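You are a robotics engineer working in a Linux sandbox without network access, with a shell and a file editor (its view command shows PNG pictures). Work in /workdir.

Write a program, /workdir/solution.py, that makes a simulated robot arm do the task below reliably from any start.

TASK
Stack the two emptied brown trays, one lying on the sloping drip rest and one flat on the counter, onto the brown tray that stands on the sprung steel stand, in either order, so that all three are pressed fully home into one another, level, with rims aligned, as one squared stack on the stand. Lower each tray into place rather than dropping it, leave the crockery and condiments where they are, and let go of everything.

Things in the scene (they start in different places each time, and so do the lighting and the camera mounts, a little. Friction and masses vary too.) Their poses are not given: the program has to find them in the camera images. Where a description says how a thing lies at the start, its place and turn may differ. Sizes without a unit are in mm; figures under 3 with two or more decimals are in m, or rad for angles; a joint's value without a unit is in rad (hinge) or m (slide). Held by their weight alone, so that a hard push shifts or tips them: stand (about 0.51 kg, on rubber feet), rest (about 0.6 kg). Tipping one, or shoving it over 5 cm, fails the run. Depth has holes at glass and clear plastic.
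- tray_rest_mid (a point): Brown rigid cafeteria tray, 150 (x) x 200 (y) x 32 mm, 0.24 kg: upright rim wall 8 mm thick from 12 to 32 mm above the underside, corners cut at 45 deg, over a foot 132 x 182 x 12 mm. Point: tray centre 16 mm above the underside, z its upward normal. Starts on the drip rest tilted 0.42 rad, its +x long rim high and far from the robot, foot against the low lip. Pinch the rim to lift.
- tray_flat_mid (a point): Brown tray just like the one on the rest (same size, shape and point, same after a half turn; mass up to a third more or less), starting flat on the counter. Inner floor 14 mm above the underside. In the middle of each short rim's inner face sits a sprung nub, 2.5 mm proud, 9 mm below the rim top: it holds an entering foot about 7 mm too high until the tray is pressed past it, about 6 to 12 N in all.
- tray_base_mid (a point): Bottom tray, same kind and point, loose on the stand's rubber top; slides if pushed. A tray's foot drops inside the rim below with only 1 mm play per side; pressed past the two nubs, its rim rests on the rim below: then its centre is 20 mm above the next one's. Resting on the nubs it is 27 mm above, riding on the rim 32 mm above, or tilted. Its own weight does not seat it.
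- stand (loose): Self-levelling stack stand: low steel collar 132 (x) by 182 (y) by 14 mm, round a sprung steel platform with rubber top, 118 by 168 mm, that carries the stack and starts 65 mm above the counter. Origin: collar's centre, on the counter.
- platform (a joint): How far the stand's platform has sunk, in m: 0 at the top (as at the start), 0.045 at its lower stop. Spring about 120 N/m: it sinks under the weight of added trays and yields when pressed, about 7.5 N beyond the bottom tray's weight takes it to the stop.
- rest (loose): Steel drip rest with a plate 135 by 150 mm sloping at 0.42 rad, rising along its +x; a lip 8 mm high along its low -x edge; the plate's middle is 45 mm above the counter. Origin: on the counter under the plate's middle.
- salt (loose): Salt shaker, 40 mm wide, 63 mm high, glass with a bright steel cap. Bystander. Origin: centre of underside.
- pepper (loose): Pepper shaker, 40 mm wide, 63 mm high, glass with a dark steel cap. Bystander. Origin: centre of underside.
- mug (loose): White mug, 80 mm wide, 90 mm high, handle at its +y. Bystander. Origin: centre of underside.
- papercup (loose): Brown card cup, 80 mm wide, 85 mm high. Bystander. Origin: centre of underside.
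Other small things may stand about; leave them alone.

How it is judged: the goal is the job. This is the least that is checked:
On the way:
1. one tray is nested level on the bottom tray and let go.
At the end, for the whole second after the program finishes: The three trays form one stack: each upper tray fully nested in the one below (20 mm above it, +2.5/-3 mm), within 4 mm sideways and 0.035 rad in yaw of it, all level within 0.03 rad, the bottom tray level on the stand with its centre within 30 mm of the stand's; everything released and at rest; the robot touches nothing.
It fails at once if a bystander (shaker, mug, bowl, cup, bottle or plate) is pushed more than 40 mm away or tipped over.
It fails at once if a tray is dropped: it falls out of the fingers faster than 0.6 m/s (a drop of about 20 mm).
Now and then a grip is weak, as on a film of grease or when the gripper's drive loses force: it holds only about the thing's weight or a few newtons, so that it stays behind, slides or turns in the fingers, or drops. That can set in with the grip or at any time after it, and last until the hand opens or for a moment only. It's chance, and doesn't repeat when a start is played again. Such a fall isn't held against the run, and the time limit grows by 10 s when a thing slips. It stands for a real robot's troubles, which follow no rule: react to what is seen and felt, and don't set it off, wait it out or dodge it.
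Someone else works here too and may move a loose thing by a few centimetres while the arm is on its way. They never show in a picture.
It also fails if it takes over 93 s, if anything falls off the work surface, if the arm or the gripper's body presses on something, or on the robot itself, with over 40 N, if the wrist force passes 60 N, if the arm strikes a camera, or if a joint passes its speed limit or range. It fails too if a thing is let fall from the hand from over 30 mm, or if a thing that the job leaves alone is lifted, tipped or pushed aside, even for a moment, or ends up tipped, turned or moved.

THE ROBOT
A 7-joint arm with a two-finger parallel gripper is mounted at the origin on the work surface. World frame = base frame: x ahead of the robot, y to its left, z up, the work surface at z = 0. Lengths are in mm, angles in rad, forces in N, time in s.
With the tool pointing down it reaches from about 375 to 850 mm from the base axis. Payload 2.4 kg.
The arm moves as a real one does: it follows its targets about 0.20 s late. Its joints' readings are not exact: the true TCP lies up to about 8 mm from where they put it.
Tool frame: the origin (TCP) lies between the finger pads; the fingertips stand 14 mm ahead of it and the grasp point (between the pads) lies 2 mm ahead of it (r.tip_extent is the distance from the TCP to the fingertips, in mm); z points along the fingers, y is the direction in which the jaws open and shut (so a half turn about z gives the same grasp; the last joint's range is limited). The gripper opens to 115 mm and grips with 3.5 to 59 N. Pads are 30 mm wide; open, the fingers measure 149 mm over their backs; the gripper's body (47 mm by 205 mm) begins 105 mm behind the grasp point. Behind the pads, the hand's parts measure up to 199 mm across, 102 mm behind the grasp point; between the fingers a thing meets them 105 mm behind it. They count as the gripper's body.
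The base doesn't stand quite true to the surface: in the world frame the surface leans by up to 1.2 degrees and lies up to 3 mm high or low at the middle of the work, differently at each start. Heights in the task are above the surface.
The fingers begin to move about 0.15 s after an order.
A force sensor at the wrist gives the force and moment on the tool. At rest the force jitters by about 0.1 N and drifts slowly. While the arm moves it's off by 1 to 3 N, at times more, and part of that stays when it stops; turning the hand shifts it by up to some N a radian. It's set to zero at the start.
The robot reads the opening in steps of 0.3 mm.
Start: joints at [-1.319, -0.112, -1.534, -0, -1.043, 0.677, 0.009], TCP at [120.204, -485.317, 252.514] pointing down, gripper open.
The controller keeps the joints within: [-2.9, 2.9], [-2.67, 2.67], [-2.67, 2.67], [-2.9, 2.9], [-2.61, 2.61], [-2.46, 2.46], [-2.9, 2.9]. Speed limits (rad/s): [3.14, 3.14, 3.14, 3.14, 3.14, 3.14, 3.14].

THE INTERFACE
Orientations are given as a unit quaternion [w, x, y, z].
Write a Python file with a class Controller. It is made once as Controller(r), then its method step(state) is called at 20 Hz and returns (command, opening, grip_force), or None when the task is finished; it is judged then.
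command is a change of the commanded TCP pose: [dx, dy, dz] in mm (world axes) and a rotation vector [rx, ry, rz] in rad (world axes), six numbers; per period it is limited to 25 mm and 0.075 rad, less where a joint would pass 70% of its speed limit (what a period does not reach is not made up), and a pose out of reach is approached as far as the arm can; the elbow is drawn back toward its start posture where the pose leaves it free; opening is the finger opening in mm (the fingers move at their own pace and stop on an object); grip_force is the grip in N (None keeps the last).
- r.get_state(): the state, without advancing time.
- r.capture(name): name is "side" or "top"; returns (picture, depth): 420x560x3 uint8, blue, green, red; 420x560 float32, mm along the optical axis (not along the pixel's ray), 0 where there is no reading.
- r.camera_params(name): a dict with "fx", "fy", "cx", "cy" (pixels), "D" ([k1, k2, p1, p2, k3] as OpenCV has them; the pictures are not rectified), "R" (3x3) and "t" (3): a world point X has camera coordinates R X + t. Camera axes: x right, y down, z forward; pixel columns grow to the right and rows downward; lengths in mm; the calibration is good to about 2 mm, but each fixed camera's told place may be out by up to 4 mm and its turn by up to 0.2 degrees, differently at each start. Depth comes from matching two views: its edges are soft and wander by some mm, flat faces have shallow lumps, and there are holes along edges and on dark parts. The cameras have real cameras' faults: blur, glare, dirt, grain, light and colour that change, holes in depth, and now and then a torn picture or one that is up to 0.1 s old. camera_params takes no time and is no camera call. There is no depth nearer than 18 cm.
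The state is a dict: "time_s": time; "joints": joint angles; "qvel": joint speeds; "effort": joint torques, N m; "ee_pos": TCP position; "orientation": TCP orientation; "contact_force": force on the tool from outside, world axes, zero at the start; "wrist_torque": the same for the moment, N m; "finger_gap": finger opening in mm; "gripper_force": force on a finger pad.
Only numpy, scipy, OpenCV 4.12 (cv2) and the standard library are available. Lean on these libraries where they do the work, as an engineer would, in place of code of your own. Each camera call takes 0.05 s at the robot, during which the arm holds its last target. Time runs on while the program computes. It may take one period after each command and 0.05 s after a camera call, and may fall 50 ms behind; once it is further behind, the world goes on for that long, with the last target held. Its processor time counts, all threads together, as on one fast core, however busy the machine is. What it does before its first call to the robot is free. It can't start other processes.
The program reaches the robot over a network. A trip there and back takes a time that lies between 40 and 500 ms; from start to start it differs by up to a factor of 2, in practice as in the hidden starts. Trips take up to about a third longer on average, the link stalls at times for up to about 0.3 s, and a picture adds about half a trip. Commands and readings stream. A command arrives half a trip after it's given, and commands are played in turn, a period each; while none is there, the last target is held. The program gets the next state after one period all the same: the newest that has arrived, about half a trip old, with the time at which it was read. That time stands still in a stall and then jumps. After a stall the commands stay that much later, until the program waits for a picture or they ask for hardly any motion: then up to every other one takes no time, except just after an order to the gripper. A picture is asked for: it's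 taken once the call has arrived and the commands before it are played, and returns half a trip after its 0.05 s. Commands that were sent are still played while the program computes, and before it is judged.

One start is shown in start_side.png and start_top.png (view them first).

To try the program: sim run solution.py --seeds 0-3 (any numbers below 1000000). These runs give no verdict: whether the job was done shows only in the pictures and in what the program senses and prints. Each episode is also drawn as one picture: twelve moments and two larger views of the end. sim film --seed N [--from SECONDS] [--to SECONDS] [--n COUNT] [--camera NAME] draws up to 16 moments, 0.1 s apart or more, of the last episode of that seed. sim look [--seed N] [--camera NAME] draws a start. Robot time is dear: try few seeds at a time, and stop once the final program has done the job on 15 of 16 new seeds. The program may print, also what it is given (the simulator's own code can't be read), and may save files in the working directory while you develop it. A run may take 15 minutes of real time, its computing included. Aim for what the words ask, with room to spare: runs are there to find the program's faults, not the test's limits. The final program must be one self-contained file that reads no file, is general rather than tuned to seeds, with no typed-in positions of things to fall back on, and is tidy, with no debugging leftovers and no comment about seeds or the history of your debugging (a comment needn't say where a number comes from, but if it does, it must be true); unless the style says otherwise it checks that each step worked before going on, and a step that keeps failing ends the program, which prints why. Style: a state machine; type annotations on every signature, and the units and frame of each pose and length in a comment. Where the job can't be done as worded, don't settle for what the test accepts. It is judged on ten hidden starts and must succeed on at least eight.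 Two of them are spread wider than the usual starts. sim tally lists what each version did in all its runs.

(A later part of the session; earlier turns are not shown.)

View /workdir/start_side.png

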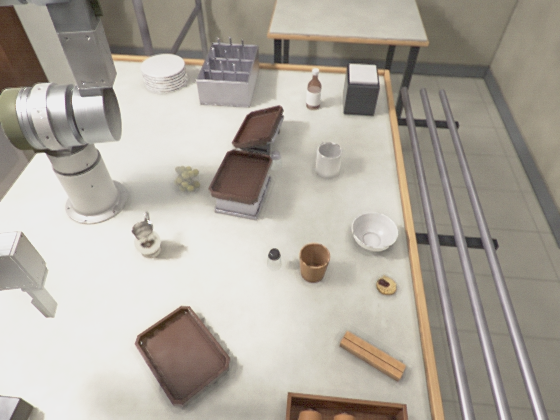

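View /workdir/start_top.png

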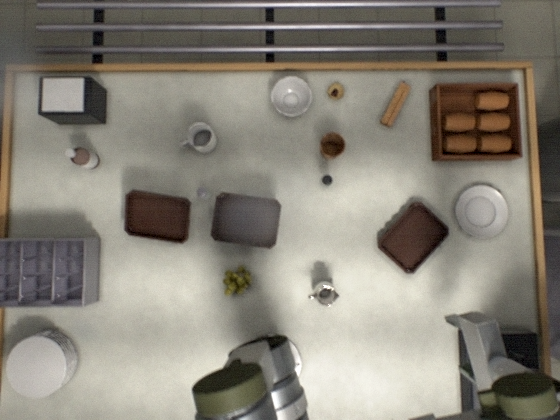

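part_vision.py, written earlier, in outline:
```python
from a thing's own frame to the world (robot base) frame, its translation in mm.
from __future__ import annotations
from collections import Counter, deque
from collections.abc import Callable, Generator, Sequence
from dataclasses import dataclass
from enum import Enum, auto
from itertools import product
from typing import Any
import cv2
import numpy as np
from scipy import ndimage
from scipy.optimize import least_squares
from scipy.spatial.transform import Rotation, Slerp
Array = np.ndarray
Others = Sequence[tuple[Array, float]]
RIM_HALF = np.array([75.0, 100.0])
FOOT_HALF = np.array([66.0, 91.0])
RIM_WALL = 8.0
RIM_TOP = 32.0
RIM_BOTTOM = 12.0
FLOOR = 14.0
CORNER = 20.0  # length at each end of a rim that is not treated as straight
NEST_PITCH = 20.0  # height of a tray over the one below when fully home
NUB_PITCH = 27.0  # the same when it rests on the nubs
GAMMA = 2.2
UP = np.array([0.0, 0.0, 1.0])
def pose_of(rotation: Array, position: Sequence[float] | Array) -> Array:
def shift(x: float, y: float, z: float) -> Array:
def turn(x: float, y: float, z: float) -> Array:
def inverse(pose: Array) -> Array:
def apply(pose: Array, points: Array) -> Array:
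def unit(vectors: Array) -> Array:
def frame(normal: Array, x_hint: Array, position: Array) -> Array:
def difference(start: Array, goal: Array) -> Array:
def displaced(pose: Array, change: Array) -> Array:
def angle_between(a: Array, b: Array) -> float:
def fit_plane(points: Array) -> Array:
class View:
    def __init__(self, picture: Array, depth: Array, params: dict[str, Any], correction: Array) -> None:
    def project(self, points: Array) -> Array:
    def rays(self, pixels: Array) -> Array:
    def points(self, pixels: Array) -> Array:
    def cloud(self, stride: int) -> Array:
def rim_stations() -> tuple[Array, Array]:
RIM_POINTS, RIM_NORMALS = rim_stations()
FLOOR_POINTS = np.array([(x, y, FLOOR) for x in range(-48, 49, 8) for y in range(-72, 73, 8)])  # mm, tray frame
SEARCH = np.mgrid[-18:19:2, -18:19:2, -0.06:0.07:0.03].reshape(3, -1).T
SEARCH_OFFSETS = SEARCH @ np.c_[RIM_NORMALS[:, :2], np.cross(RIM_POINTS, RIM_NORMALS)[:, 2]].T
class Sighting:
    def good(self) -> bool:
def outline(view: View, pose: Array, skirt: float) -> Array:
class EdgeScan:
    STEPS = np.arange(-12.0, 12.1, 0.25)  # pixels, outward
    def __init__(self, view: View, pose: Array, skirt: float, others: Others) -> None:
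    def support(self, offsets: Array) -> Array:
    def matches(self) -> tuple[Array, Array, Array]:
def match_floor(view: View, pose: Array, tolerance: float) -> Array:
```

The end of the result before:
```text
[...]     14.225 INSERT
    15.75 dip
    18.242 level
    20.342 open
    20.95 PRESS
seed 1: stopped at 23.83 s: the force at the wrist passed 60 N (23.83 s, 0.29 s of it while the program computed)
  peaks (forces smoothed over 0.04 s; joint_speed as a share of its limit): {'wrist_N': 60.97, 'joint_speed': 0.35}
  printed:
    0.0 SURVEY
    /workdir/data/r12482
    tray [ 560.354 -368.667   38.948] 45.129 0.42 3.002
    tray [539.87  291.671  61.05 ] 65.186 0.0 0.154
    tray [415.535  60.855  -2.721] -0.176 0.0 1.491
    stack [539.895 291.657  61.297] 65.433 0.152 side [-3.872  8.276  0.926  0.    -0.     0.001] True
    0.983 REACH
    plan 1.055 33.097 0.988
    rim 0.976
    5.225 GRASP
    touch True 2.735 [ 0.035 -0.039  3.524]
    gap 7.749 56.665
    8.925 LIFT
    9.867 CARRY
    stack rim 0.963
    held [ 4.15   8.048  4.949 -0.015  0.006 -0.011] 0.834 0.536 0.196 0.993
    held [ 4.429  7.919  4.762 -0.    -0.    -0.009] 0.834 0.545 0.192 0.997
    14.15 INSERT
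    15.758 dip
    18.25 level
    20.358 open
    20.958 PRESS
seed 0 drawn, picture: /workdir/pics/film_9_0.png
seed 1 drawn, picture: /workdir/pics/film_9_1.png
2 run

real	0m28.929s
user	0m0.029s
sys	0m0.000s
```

```bash
cd /workdir; cat > lg.py <<'E'
from part_vision import *
import pickle,sys,os
np.set_printoptions(precision=2,suppress=True,linewidth=220,floatmode='fixed',sign=' ')
def load(n):
    L=[]
    with open(f'data/{n}.part','rb') as f:
        while 1:
            try:L+=pickle.load(f)
            except EOFError:return L
if __name__=='__main__':
  for st,c,o in load(sys.argv[1])[::int(sys.argv[4])]:
    if float(sys.argv[2])<=st['time_s']<=float(sys.argv[3]):
        T=pose_of(Rotation.from_quat(np.roll(st['orientation'],-1)).as_matrix(),st['ee_pos'])
        print('%.2f'%st['time_s'],T[:3,3],difference(c,T)[:3],st['contact_force'],st['wrist_torque'],'%.1f %.1f'%(st['finger_gap'],st['gripper_force']))
E
python3 lg.py r33600 6.5 24 3; echo; python3 lg.py r12482 15.5 24 3
```

View /workdir/pics/film_9_0.png

```text
6.63 [534.22 -36.23  45.91] [-0.65  0.06  3.50] [-2.99 -3.04 -0.82] [-0.08  0.11 -0.04] 43.9 0.0
6.78 [534.73 -36.28  43.21] [-0.13  0.01  1.26] [-3.01 -3.00 -0.64] [-0.09  0.11 -0.04] 43.9 0.0
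6.93 [535.13 -36.28  42.85] [ 0.27 -0.01  2.25] [-2.91 -2.91 -0.40] [-0.08  0.12 -0.03] 43.9 0.0
7.08 [535.13 -36.25  42.06] [ 0.27  0.00  2.81] [-2.74 -3.03 -0.61] [-0.10  0.11 -0.02] 43.9 0.0
7.23 [534.87 -36.22  40.62] [ 0.01  0.02  2.72] [-2.74 -2.73 -0.58] [-0.08  0.12 -0.03] 43.9 0.0
7.38 [534.84 -36.20  39.24] [-0.02  0.02  2.69] [-2.61 -3.33 -0.53] [-0.10  0.11 -0.06] 43.9 0.0
7.53 [534.83 -36.19  37.89] [-0.03  0.01  2.69] [-2.49 -3.05 -0.62] [-0.09  0.11 -0.03] 43.9 0.0
7.68 [534.83 -36.18  36.55] [-0.03  0.01  2.69] [-2.71 -3.09 -0.52] [-0.09  0.11 -0.05] 43.9 0.0
7.84 [534.83 -36.17  35.12] [-0.03  0.00  2.62] [-2.38 -3.02 -0.47] [-0.09  0.09 -0.04] 43.9 0.0
7.98 [534.83 -36.16  33.85] [-0.03 -0.00  2.70] [-2.61 -3.24 -0.65] [-0.08  0.10 -0.04] 43.9 0.0
8.13 [534.82 -36.15  32.50] [-0.04 -0.01  2.70] [-2.47 -3.15 -0.69] [-0.09  0.10 -0.06] 43.9 0.0
8.29 [534.82 -36.13  31.07] [-0.03 -0.01  2.62] [-2.64 -3.13 -0.47] [-0.10  0.10 -0.04] 43.9 0.0
8.43 [534.82 -36.12  29.80] [-0.03 -0.02  2.69] [-3.00 -3.45 -0.27] [-0.11  0.12 -0.05] 43.9 0.0
8.58 [534.82 -36.11  28.45] [-0.04 -0.02  2.70] [-2.72 -2.99 -0.53] [-0.10  0.12 -0.05] 43.9 0.0
8.73 [534.86 -36.11  27.55] [ 0.00  0.02 -1.95] [-3.33 -3.02  1.78] [-0.09  0.25 -0.07] 43.9 0.9
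8.88 [534.87 -36.11  27.47] [ 0.02  0.02 -2.03] [-5.05 -2.73  7.52] [-0.19  0.48 -0.09] 43.9 4.0
9.04 [534.87 -36.11  27.47] [ 0.01  0.02 -2.03] [-5.02 -2.63  7.82] [-0.19  0.46 -0.08] 43.9 4.1
9.18 [536.37 -36.89  27.43] [ 1.51 -0.75 -2.07] [-0.64 -4.75  3.24] [-0.46 -0.33 -0.03] 39.0 1.8
9.33 [535.89 -36.12  27.45] [ 1.03  0.02 -2.05] [-2.93 -1.98  5.35] [-0.36 -0.22 -0.04] 21.8 18.9
9.45 [535.88 -35.95  27.54] [ 1.02  0.19 -1.96] [-3.52 -2.05  2.43] [-0.71 -0.27 -0.11] 7.7 60.4
9.63 [535.87 -36.27  27.42] [ 1.01 -0.13 -2.08] [-2.16 -3.18  3.80] [-0.50 -0.18  0.04] 7.7 81.5
9.78 [535.50 -36.20  27.44] [ 0.64 -0.05 -3.35] [-1.94 -3.44  1.24] [-0.54 -0.32  0.01] 7.7 81.6
9.93 [534.39 -36.08  27.86] [-0.48  0.14 -9.22] [-2.29 -3.36 -0.02] [-0.35 -0.26  0.01] 7.7 80.2
10.07 [532.20 -35.78  28.83] [ -2.67   0.52 -17.17] [-2.40 -2.97 -2.45] [-0.02 -0.05 -0.02] 7.7 77.5
10.23 [530.96 -35.64  34.67] [ -3.90   0.68 -20.31] [-3.62 -2.91 -4.32] [ 0.06  0.30 -0.04] 7.7 74.6
10.38 [534.52 -35.84  45.11] [ -0.34   0.48 -17.10] [-2.55 -2.81 -3.94] [ 0.12  0.21 -0.02] 7.7 55.0
10.53 [534.39 -35.84  53.85] [ -0.47   0.48 -10.60] [-2.74 -3.28 -3.66] [ 0.07  0.29 -0.05] 7.7 55.0
10.68 [535.19 -35.88  60.92] [ 0.32  0.43 -4.66] [-2.27 -3.31 -3.02] [ 0.05  0.24 -0.03] 7.7 55.0
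10.83 [534.81 -35.84  63.46] [ -0.05   0.48 -13.37] [-2.88 -3.29 -3.61] [ 0.05  0.29 -0.04] 7.7 55.0
10.99 [533.68 -35.73  66.03] [ -1.19   0.59 -32.22] [-2.81 -3.07 -4.87] [ 0.07  0.29 -0.05] 7.7 55.0
11.14 [533.84 -35.69  78.16] [ -1.02   0.62 -42.59] [-3.68 -3.29 -4.26] [ 0.06  0.31 -0.04] 7.7 55.0
11.28 [535.40 -35.77  97.70] [  0.54   0.55 -44.58] [-3.02 -3.26 -3.97] [ 0.07  0.27 -0.02] 7.7 55.0
11.43 [535.41 -35.72 119.51] [  0.55   0.60 -34.59] [-2.58 -3.42 -4.65] [ 0.06  0.27 -0.04] 7.7 55.0
11.58 [535.83 -35.73 139.82] [  0.97   0.58 -15.64] [-2.85 -3.02 -3.40] [ 0.06  0.28 -0.05] 7.7 55.0
11.73 [535.79 -35.93 151.34] [ 3.11  1.98 -4.32] [-2.03 -3.59 -3.02] [ 0.04  0.24 -0.02] 7.7 55.0
11.88 [534.35 -36.11 153.67] [16.35 12.66 -3.36] [-2.58 -3.23 -4.03] [ 0.07  0.28 -0.04] 7.7 55.0
12.04 [532.39 -39.20 157.41] [46.41 33.66 -2.62] [-1.23 -2.75 -3.56] [ 0.12  0.05 -0.02] 7.7 55.0
12.18 [516.54 -49.99 159.09] [70.66 53.80 -4.77] [-1.47 -2.25 -4.08] [ 0.15  0.21 -0.04] 7.7 55.0
12.34 [485.68 -74.36 163.14] [79.92 61.26 -4.61] [-1.73 -2.37 -3.46] [ 0.10  0.22 -0.02] 7.7 55.0
12.48 [ 450.32 -102.34  167.56] [81.64 63.49 -3.84] [-2.64 -2.45 -3.22] [ 0.04  0.28 -0.05] 7.7 55.0
12.63 [ 411.36 -133.68  171.90] [67.29 52.58 -1.97] [-3.06 -3.34 -2.92] [-0.03  0.33 -0.07] 7.7 55.0
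12.78 [ 375.48 -162.75  175.60] [ 39.71  30.48   0.89] [-3.60 -4.39 -3.32] [-0.10  0.40 -0.05] 7.7 55.0
12.94 [ 349.71 -183.33  178.03] [ 14.54  10.41   3.27] [-2.91 -5.09 -3.60] [-0.15  0.42 -0.08] 7.7 55.0
13.09 [ 339.43 -191.30  178.76] [ 4.26  2.44  3.99] [-2.39 -4.05 -3.50] [-0.08  0.41 -0.05] 7.7 55.0
13.23 [ 336.92 -193.09  177.03] [ 1.76  0.65  2.26] [-1.83 -4.20 -3.94] [-0.07  0.32 -0.06] 7.7 55.0
13.39 [ 335.93 -193.17  175.86] [ 0.77  0.57  1.09] [-1.72 -4.23 -3.59] [-0.04  0.29 -0.05] 7.7 55.0
13.53 [ 335.56 -193.47  175.50] [ 0.39  0.27  0.74] [-2.16 -3.93 -3.77] [-0.05  0.32 -0.05] 7.7 55.0
14.34 [ 335.05 -193.63  174.81] [ 0.28  1.05 -0.24] [-2.39 -4.07 -3.70] [-0.04  0.35 -0.04] 7.7 55.0
14.49 [ 335.06 -193.64  174.68] [  5.12  10.87   0.77] [-2.06 -4.07 -3.60] [-0.06  0.32 -0.04] 7.7 55.0
14.65 [ 333.50 -195.87  173.89] [ 12.74  27.34   2.17] [-1.69 -3.74 -3.51] [ 0.01  0.25 -0.02] 7.7 55.0
14.79 [ 327.02 -204.27  170.49] [ 15.88  38.58   1.07] [-2.15 -3.36 -3.80] [ 0.06  0.34 -0.02] 7.7 55.0
14.95 [ 319.83 -223.19  169.49] [ 18.21  39.13   2.53] [-1.98 -4.21 -3.58] [-0.04  0.20 -0.05] 7.7 55.0
15.09 [ 311.46 -241.32  168.22] [ 16.64  35.04   8.32] [-2.50 -3.35 -3.28] [ 0.00  0.25 -0.06] 7.7 55.0
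15.23 [ 303.21 -259.42  165.93] [ 10.02  20.12  15.60] [-1.67 -4.32 -3.55] [-0.03  0.20 -0.04] 7.7 55.0
15.39 [ 295.75 -272.59  159.34] [  2.57   6.97  10.72] [-2.39 -4.78 -4.00] [-0.01  0.25 -0.04] 7.7 55.0
15.54 [ 295.60 -279.07  154.09] [ 2.41  0.49  5.47] [-1.40 -5.30 -3.50] [-0.12  0.06 -0.05] 7.7 55.0
15.70 [ 293.39 -278.81  149.76] [ 0.20  0.75  1.14] [-1.77 -3.84 -3.55] [ 0.03  0.15 -0.02] 7.7 55.0
15.84 [ 293.64 -279.50  149.05] [ 0.45  0.06  1.19] [-1.70 -3.84 -3.66] [ 0.01  0.13 -0.04] 7.7 55.0
16.00 [ 293.31 -279.46  148.43] [ 0.12  0.05  4.23] [-1.75 -3.78 -3.33] [ 0.04  0.15 -0.05] 7.7 55.0
16.14 [ 293.34 -279.62  147.24] [ 0.16 -0.17  8.24] [-1.74 -3.84 -3.28] [ 0.01  0.16 -0.03] 7.7 55.0
16.29 [ 293.18 -279.50  143.63] [ 0.00 -0.12  9.89] [-1.94 -4.31 -3.24] [ 0.02  0.17 -0.04] 7.7 55.0
16.40 [ 293.04 -279.37  140.10] [-0.14 -0.05 11.50] [-2.52 -4.44 -3.34] [-0.01  0.17 -0.04] 7.7 55.0
16.58 [ 292.93 -279.24  133.99] [-0.25  0.04  8.77] [-1.87 -4.08 -3.73] [ 0.03  0.15 -0.04] 7.7 55.0
16.74 [ 293.23 -279.47  130.18] [ 0.05 -0.20  5.56] [-1.86 -4.05 -3.34] [ 0.01  0.15 -0.04] 7.7 55.0
16.89 [ 293.21 -279.46  126.81] [-0.25 -0.38  2.19] [-1.53 -4.54 -0.96] [ 0.13  0.16 -0.03] 7.7 55.0
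17.04 [ 293.15 -279.42  124.89] [-1.67 -1.32  0.26] [-2.10 -4.74 -0.60] [ 0.10  0.14 -0.03] 7.7 55.0
17.20 [ 293.11 -279.40  124.42] [-3.65 -2.67 -0.23] [-2.00 -4.59 -0.70] [ 0.10  0.21 -0.03] 7.7 55.0
17.34 [ 293.20 -279.25  123.94] [-5.52 -3.91 -0.72] [-2.55 -4.96 -0.90] [ 0.03  0.27 -0.01] 7.7 55.0
17.49 [ 295.18 -277.66  123.34] [-5.50 -3.71 -1.34] [-2.23 -5.20 -1.11] [ 0.01  0.22 -0.04] 7.7 55.0
17.64 [ 297.08 -275.60  122.62] [-5.55 -3.03 -2.08] [-2.12 -4.72 -1.20] [ 0.01  0.17 -0.03] 7.7 55.0
17.79 [ 299.16 -274.52  122.42] [-5.05 -3.08 -2.29] [-3.17 -6.41 -2.19] [-0.45  0.27 -0.14] 7.7 55.0
17.93 [ 301.42 -273.84  123.60] [-3.27 -2.74 -1.12] [-3.95 -6.06 -1.19] [-0.41  0.37 -0.21] 7.7 55.0
18.09 [ 302.87 -272.49  123.94] [-1.84 -1.40 -0.78] [-4.08 -6.10 -1.08] [-0.40  0.39 -0.20] 7.7 55.0
18.24 [ 303.56 -271.95  124.11] [-1.14 -0.85 -0.58] [-4.23 -6.28 -1.67] [-0.43  0.43 -0.21] 7.7 55.0
18.39 [ 304.21 -271.39  124.16] [-0.29 -0.20  0.30] [-3.86 -6.26 -1.36] [-0.40  0.39 -0.21] 7.7 55.0
18.55 [ 304.58 -271.05  124.12] [ 0.64  0.41  2.64] [-3.96 -6.18 -1.26] [-0.43  0.42 -0.20] 7.7 55.0
18.69 [ 306.06 -269.88  123.96] [ 2.76  1.89  5.25] [-3.22 -5.51 -1.63] [-0.35  0.30 -0.18] 7.7 55.0
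18.84 [ 305.65 -270.22  121.44] [ 2.97  1.86  5.51] [-2.56 -4.46 -1.86] [-0.11  0.07 -0.15] 7.7 55.0
19.00 [ 304.76 -270.46  118.52] [ 2.69  1.90  5.32] [-0.69 -3.26 -1.33] [ 0.16 -0.22 -0.01] 7.7 55.0
19.15 [ 303.36 -271.09  115.79] [ 1.66  1.45  4.34] [-0.15 -1.85 -0.88] [ 0.30 -0.30  0.19] 7.7 55.0
19.29 [ 302.16 -271.69  113.26] [ 0.53  0.88  2.11] [-0.69 -1.62 -1.09] [ 0.33 -0.25  0.19] 7.7 55.0
19.44 [ 301.26 -271.98  111.42] [-0.34  0.61  0.91] [-0.91 -1.18 -0.92] [ 0.36 -0.17  0.21] 7.7 55.0
19.59 [ 301.14 -272.16  110.77] [-0.27  0.52  3.40] [-0.84 -0.96 -0.74] [ 0.41 -0.10  0.18] 7.7 55.0
19.75 [ 301.13 -272.17  109.82] [-0.05  0.63  6.55] [-1.44 -0.81 -0.36] [ 0.49 -0.00  0.20] 7.7 55.0
19.89 [ 301.24 -272.38  107.78] [ 0.18  0.47  6.48] [-1.73 -1.04 -1.04] [ 0.61  0.04  0.19] 7.7 55.0
20.04 [ 301.34 -272.99  105.15] [ 0.29 -0.13  4.01] [-1.68 -1.50  0.14] [ 0.73  0.22  0.05] 7.7 55.0
20.18 [ 301.24 -272.98  103.96] [ 0.19 -0.12  2.82] [-2.89  0.53 11.79] [ 1.14  0.47  0.06] 7.7 55.0
20.34 [ 301.25 -272.99  103.96] [ 0.20 -0.13  2.81] [-3.32  0.74 13.66] [ 1.23  0.57  0.04] 7.7 55.0
20.49 [ 301.24 -272.99  103.96] [ 0.19 -0.13  2.81] [-3.63  1.01 13.77] [ 1.26  0.57  0.04] 7.7 55.0
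20.64 [ 302.79 -275.33  102.49] [ 1.74 -2.47  1.34] [-0.52 -5.19 -1.22] [-0.15 -0.03 -0.06] 12.1 0.0
20.80 [ 300.98 -274.45  101.44] [-0.07 -1.59  0.29] [-6.37 -3.27  3.79] [ 0.13  0.86 -0.00] 30.4 2.0
20.95 [ 300.91 -274.36  101.38] [-0.14 -1.49 -0.26] [-6.81 -2.88  6.40] [ 0.20  1.01  0.01] 35.6 3.4
21.09 [ 300.81 -274.34  101.38] [ -0.25  -1.33 -11.76] [-7.16 -3.09  7.08] [ 0.18  1.13 -0.00] 35.9 3.8
21.25 [ 300.79 -274.31  101.41] [ -0.27  -1.09 -29.57] [-5.51 -4.45  5.08] [-0.17  0.77 -0.04] 35.9 2.9
21.39 [ 298.88 -271.34  106.71] [ -2.19   2.00 -34.10] [-3.26 -3.32 -1.89] [-0.05  0.18 -0.05] 35.9 0.0
21.54 [ 301.64 -273.93  126.12] [ -1.51  -0.24 -14.96] [-2.45 -4.33  0.20] [-0.14  0.09 -0.05] 35.9 0.0
21.69 [ 301.90 -274.05  137.09] [-17.64   2.42  -3.48] [-2.23 -4.02 -0.07] [-0.13  0.08 -0.05] 35.9 0.0
21.85 [ 303.40 -274.88  141.34] [-38.32   5.36   1.46] [-2.59 -4.26  0.59] [-0.12  0.20 -0.05] 35.9 0.0
21.99 [ 317.19 -277.51  141.26] [-45.41   6.25   3.33] [-2.53 -4.33 -0.15] [-0.13  0.11 -0.05] 35.9 0.0
22.15 [ 338.50 -280.59  139.62] [-32.37   4.43  14.17] [-2.12 -3.87 -0.97] [-0.10  0.08 -0.07] 35.9 0.0
22.15 [ 338.50 -280.59  139.62] [-32.55   4.38  20.59] [-2.12 -3.87 -0.97] [-0.10  0.08 -0.07] 35.9 0.0
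22.45 [ 365.30 -283.96  130.29] [-5.76  1.01 11.31] [-1.92 -3.64 -0.78] [-0.10  0.06 -0.04] 35.9 0.0
22.60 [ 368.86 -284.51  127.03] [-2.19  0.46  8.05] [-2.76 -3.64 -0.52] [-0.07  0.11 -0.05] 35.9 0.0
22.74 [ 371.99 -286.15  123.38] [ 0.93 -1.18  4.40] [-1.53 -4.45 -0.16] [-0.16  0.05 -0.06] 35.9 0.0
22.89 [ 371.11 -285.17  120.13] [ 0.05 -0.23  3.60] [-1.72 -3.56 -0.39] [-0.10  0.08 -0.05] 35.9 0.0

15.53 [ 464.88  267.92  150.35] [-0.34  1.27  3.81] [-2.10  3.09 -4.40] [ 0.07  0.14 -0.03] 7.7 55.0
15.70 [ 464.84  267.02  147.72] [-0.38  0.37  1.18] [-1.85  2.80 -3.65] [ 0.12  0.11 -0.03] 7.7 55.0
15.86 [ 464.67  266.69  147.04] [-0.53  0.04  1.26] [-2.34  3.17 -3.52] [ 0.11  0.14 -0.05] 7.7 55.0
16.01 [ 465.28  266.88  146.90] [ 0.14  0.21  4.78] [-2.12  2.99 -3.34] [ 0.13  0.13 -0.04] 7.7 55.0
16.16 [ 465.56  266.96  146.10] [ 0.50  0.28  9.19] [-2.07  3.13 -3.35] [ 0.11  0.14 -0.06] 7.7 55.0
16.31 [ 465.84  267.13  143.74] [  0.88   0.44  12.08] [-1.92  3.35 -3.20] [ 0.10  0.12 -0.06] 7.7 55.0
16.45 [ 465.88  267.15  139.01] [  1.01   0.45  12.49] [-1.52  3.27 -3.29] [ 0.10  0.10 -0.04] 7.7 55.0
16.60 [ 465.18  266.74  132.70] [ 0.37  0.03  9.55] [-1.89  3.16 -3.46] [ 0.10  0.12 -0.03] 7.7 55.0
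16.76 [ 465.16  266.74  127.34] [ 0.36  0.03  4.80] [-2.10  2.82 -1.22] [ 0.18  0.17 -0.04] 7.7 55.0
16.91 [ 465.24  266.81  124.40] [ 0.24 -0.18  1.86] [-2.01  2.74 -1.16] [ 0.24  0.25 -0.02] 7.7 55.0
17.06 [ 465.20  266.81  123.16] [-0.80 -1.53  0.64] [-2.31  2.67 -0.53] [ 0.21  0.27 -0.01] 7.7 55.0
17.20 [ 465.36  266.91  122.60] [-2.04 -3.35  0.10] [-2.14  2.97 -0.47] [ 0.20  0.25 -0.02] 7.7 55.0
17.35 [ 465.30  266.92  120.58] [-3.53 -5.27 -1.91] [-2.01  2.93 -0.84] [ 0.29  0.25 -0.01] 7.7 55.0
17.51 [ 467.90  268.39  120.47] [-2.35 -5.74 -1.99] [-1.89  2.61 -1.36] [ 0.23  0.22 -0.01] 7.7 55.0
17.66 [ 470.05  270.97  121.85] [-1.61 -5.09 -0.59] [-2.41  2.91 -1.21] [-0.13 -0.07 -0.10] 7.7 55.0
17.80 [ 470.30  272.88  122.02] [-2.51 -4.74 -0.41] [-3.01  2.70 -1.05] [-0.24  0.09 -0.11] 7.7 55.0
17.96 [ 470.33  273.97  121.88] [-2.83 -4.13 -0.54] [-4.02  0.02 -1.52] [-0.45  0.42 -0.18] 7.7 55.0
18.11 [ 472.48  276.52  122.07] [-0.69 -1.60 -0.35] [-3.36  0.95 -1.25] [-0.33  0.41 -0.18] 7.7 55.0
18.25 [ 473.03  277.18  122.26] [-0.13 -0.93 -0.13] [-3.44  0.20 -1.08] [-0.39  0.41 -0.19] 7.7 55.0
18.41 [ 473.36  277.55  122.39] [ 0.37 -0.39  0.85] [-3.72  0.26 -1.11] [-0.40  0.45 -0.17] 7.7 55.0
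18.56 [ 473.39  277.59  122.40] [ 0.90  0.12  3.30] [-3.95  0.05 -1.38] [-0.42  0.45 -0.17] 7.7 55.0
18.71 [ 473.90  278.76  121.44] [ 1.97  1.82  5.19] [-2.83 -0.10 -1.11] [-0.41  0.25 -0.18] 7.7 55.0
18.86 [ 473.42  279.71  118.91] [ 2.04  3.29  5.53] [-1.29  0.12 -1.21] [-0.46 -0.15 -0.28] 7.7 55.0
19.01 [ 472.79  279.10  116.82] [ 1.93  3.16  6.25] [-0.96  0.59 -1.44] [-0.35 -0.22 -0.19] 7.7 55.0
19.16 [ 472.19  278.54  114.20] [ 1.66  2.92  5.43] [-1.33  2.54 -1.26] [-0.07 -0.17 -0.10] 7.7 55.0
19.30 [ 471.30  277.74  111.51] [ 0.83  2.17  3.05] [-0.96  3.66 -1.52] [ 0.42  0.06 -0.02] 7.7 55.0
19.45 [ 471.06  276.96  109.77] [ 0.63  1.43  1.95] [-0.93  4.34 -0.99] [ 0.51  0.09  0.06] 7.7 55.0
19.60 [ 470.96  276.87  108.95] [ 0.71  1.51  4.27] [-1.18  5.48 -0.83] [ 0.67  0.11  0.07] 7.7 55.0
19.76 [ 470.92  276.83  107.85] [ 0.92  1.69  7.26] [-1.35  6.36 -0.77] [ 0.83  0.17  0.08] 7.7 55.0
19.90 [ 470.85  276.52  105.91] [ 0.96  1.48  7.28] [-1.41  6.19 -0.60] [ 0.77  0.17  0.10] 7.7 55.0
20.06 [ 470.76  276.33  103.33] [ 0.88  1.31  4.86] [-1.99  6.77 -0.17] [ 0.83  0.21  0.10] 7.7 55.0
20.21 [ 470.76  276.37  102.35] [ 0.88  1.35  3.88] [-3.15  6.17  9.40] [ 0.66  0.67  0.13] 7.7 55.0
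20.36 [ 470.75  276.37  102.33] [ 0.87  1.34  3.87] [-4.20  6.10 11.55] [ 0.66  0.75  0.11] 7.7 55.0
20.51 [ 470.75  276.37  102.34] [ 0.87  1.34  3.87] [-3.83  5.93 11.73] [ 0.64  0.77  0.11] 7.7 55.0
20.65 [ 470.14  275.64  101.90] [ 0.26  0.61  3.44] [-7.27  4.56  8.11] [ 0.57  1.13 -0.03] 12.1 3.6
20.81 [ 469.63  274.87  101.75] [-0.25 -0.15  3.29] [-8.03  1.58 14.80] [-0.24  1.10 -0.04] 30.1 7.4
20.96 [ 468.99  274.76  101.77] [-0.90 -0.27  2.81] [-9.69  2.00 15.27] [-0.23  1.48 -0.04] 35.6 7.9
21.10 [ 468.88  274.74  101.78] [-1.21 -0.25 -8.68] [-9.92  1.80 15.65] [-0.26  1.52 -0.02] 35.9 8.0
21.26 [ 468.87  274.73  101.79] [ -1.54  -0.22 -26.50] [-8.64  2.46 14.57] [-0.12  1.25 -0.00] 35.9 7.5
21.41 [ 468.17  273.37  104.09] [ -2.41  -1.56 -34.04] [-1.17  3.14 -3.19] [ 0.18 -0.13 -0.04] 35.9 0.6
21.55 [ 470.05  274.37  122.32] [ -2.62  -0.87 -16.05] [-2.03  3.59  0.27] [ 0.08 -0.00 -0.05] 35.9 0.0
21.71 [ 471.67  275.33  135.14] [-17.43  -2.44  -2.47] [-2.19  3.05  0.34] [ 0.04  0.02 -0.06] 35.9 0.0
21.86 [ 474.02  275.49  139.58] [-37.30  -5.69   2.98] [-3.11  2.79  0.55] [ 0.00  0.11 -0.04] 35.9 0.0
22.01 [ 489.20  278.04  139.35] [-43.01  -6.36   5.03] [-1.96  3.17 -0.80] [ 0.02  0.03 -0.03] 35.9 0.0
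22.16 [ 508.93  280.74  136.79] [-31.36  -4.96  15.05] [-1.65  3.23 -0.58] [ 0.03  0.02 -0.04] 35.9 0.0
22.31 [ 528.74  283.89  132.94] [-11.63  -1.86  17.63] [-0.76  2.96 -0.10] [ 0.04 -0.06 -0.04] 35.9 0.0
22.46 [ 535.99  284.55  121.78] [-4.37 -1.20  6.52] [-1.03  2.67 -0.77] [ 0.04 -0.02 -0.03] 35.9 0.0
22.61 [ 537.55  284.91  116.61] [-2.81 -0.84  1.35] [-1.74  3.15 -0.20] [ 0.03  0.01 -0.06] 35.9 0.0
22.76 [ 539.34  285.67  115.97] [-1.03 -0.08  0.72] [-1.77  2.87 -0.22] [ 0.04  0.02 -0.03] 35.9 0.0
22.90 [ 540.15  285.91  115.80] [-0.17  0.15  2.99] [-1.54  3.22 -0.16] [ 0.02 -0.01 -0.02] 35.9 0.0
23.06 [ 540.55  286.00  115.48] [ 0.35  0.23  9.23] [-2.03  3.30 -0.11] [ 0.03  0.01 -0.04] 35.9 0.0
23.21 [ 542.21  286.85  114.22] [  2.12   1.06  14.72] [-1.49  3.18 -0.15] [ 0.04  0.01 -0.05] 35.9 0.0
23.36 [ 542.80  287.16  109.09] [  2.83   1.35  16.33] [-1.96  3.03  0.23] [ 0.04 -0.00 -0.02] 35.9 0.0
23.50 [ 540.96  286.17  101.06] [  1.11   0.35  15.05] [-0.42  3.37  6.16] [-0.08  0.33 -0.03] 35.9 4.4
23.65 [ 541.02  286.19  100.87] [  1.29   0.35  21.52] [-7.12  1.11 33.56] [-0.71  2.30  0.00] 36.2 16.9
```

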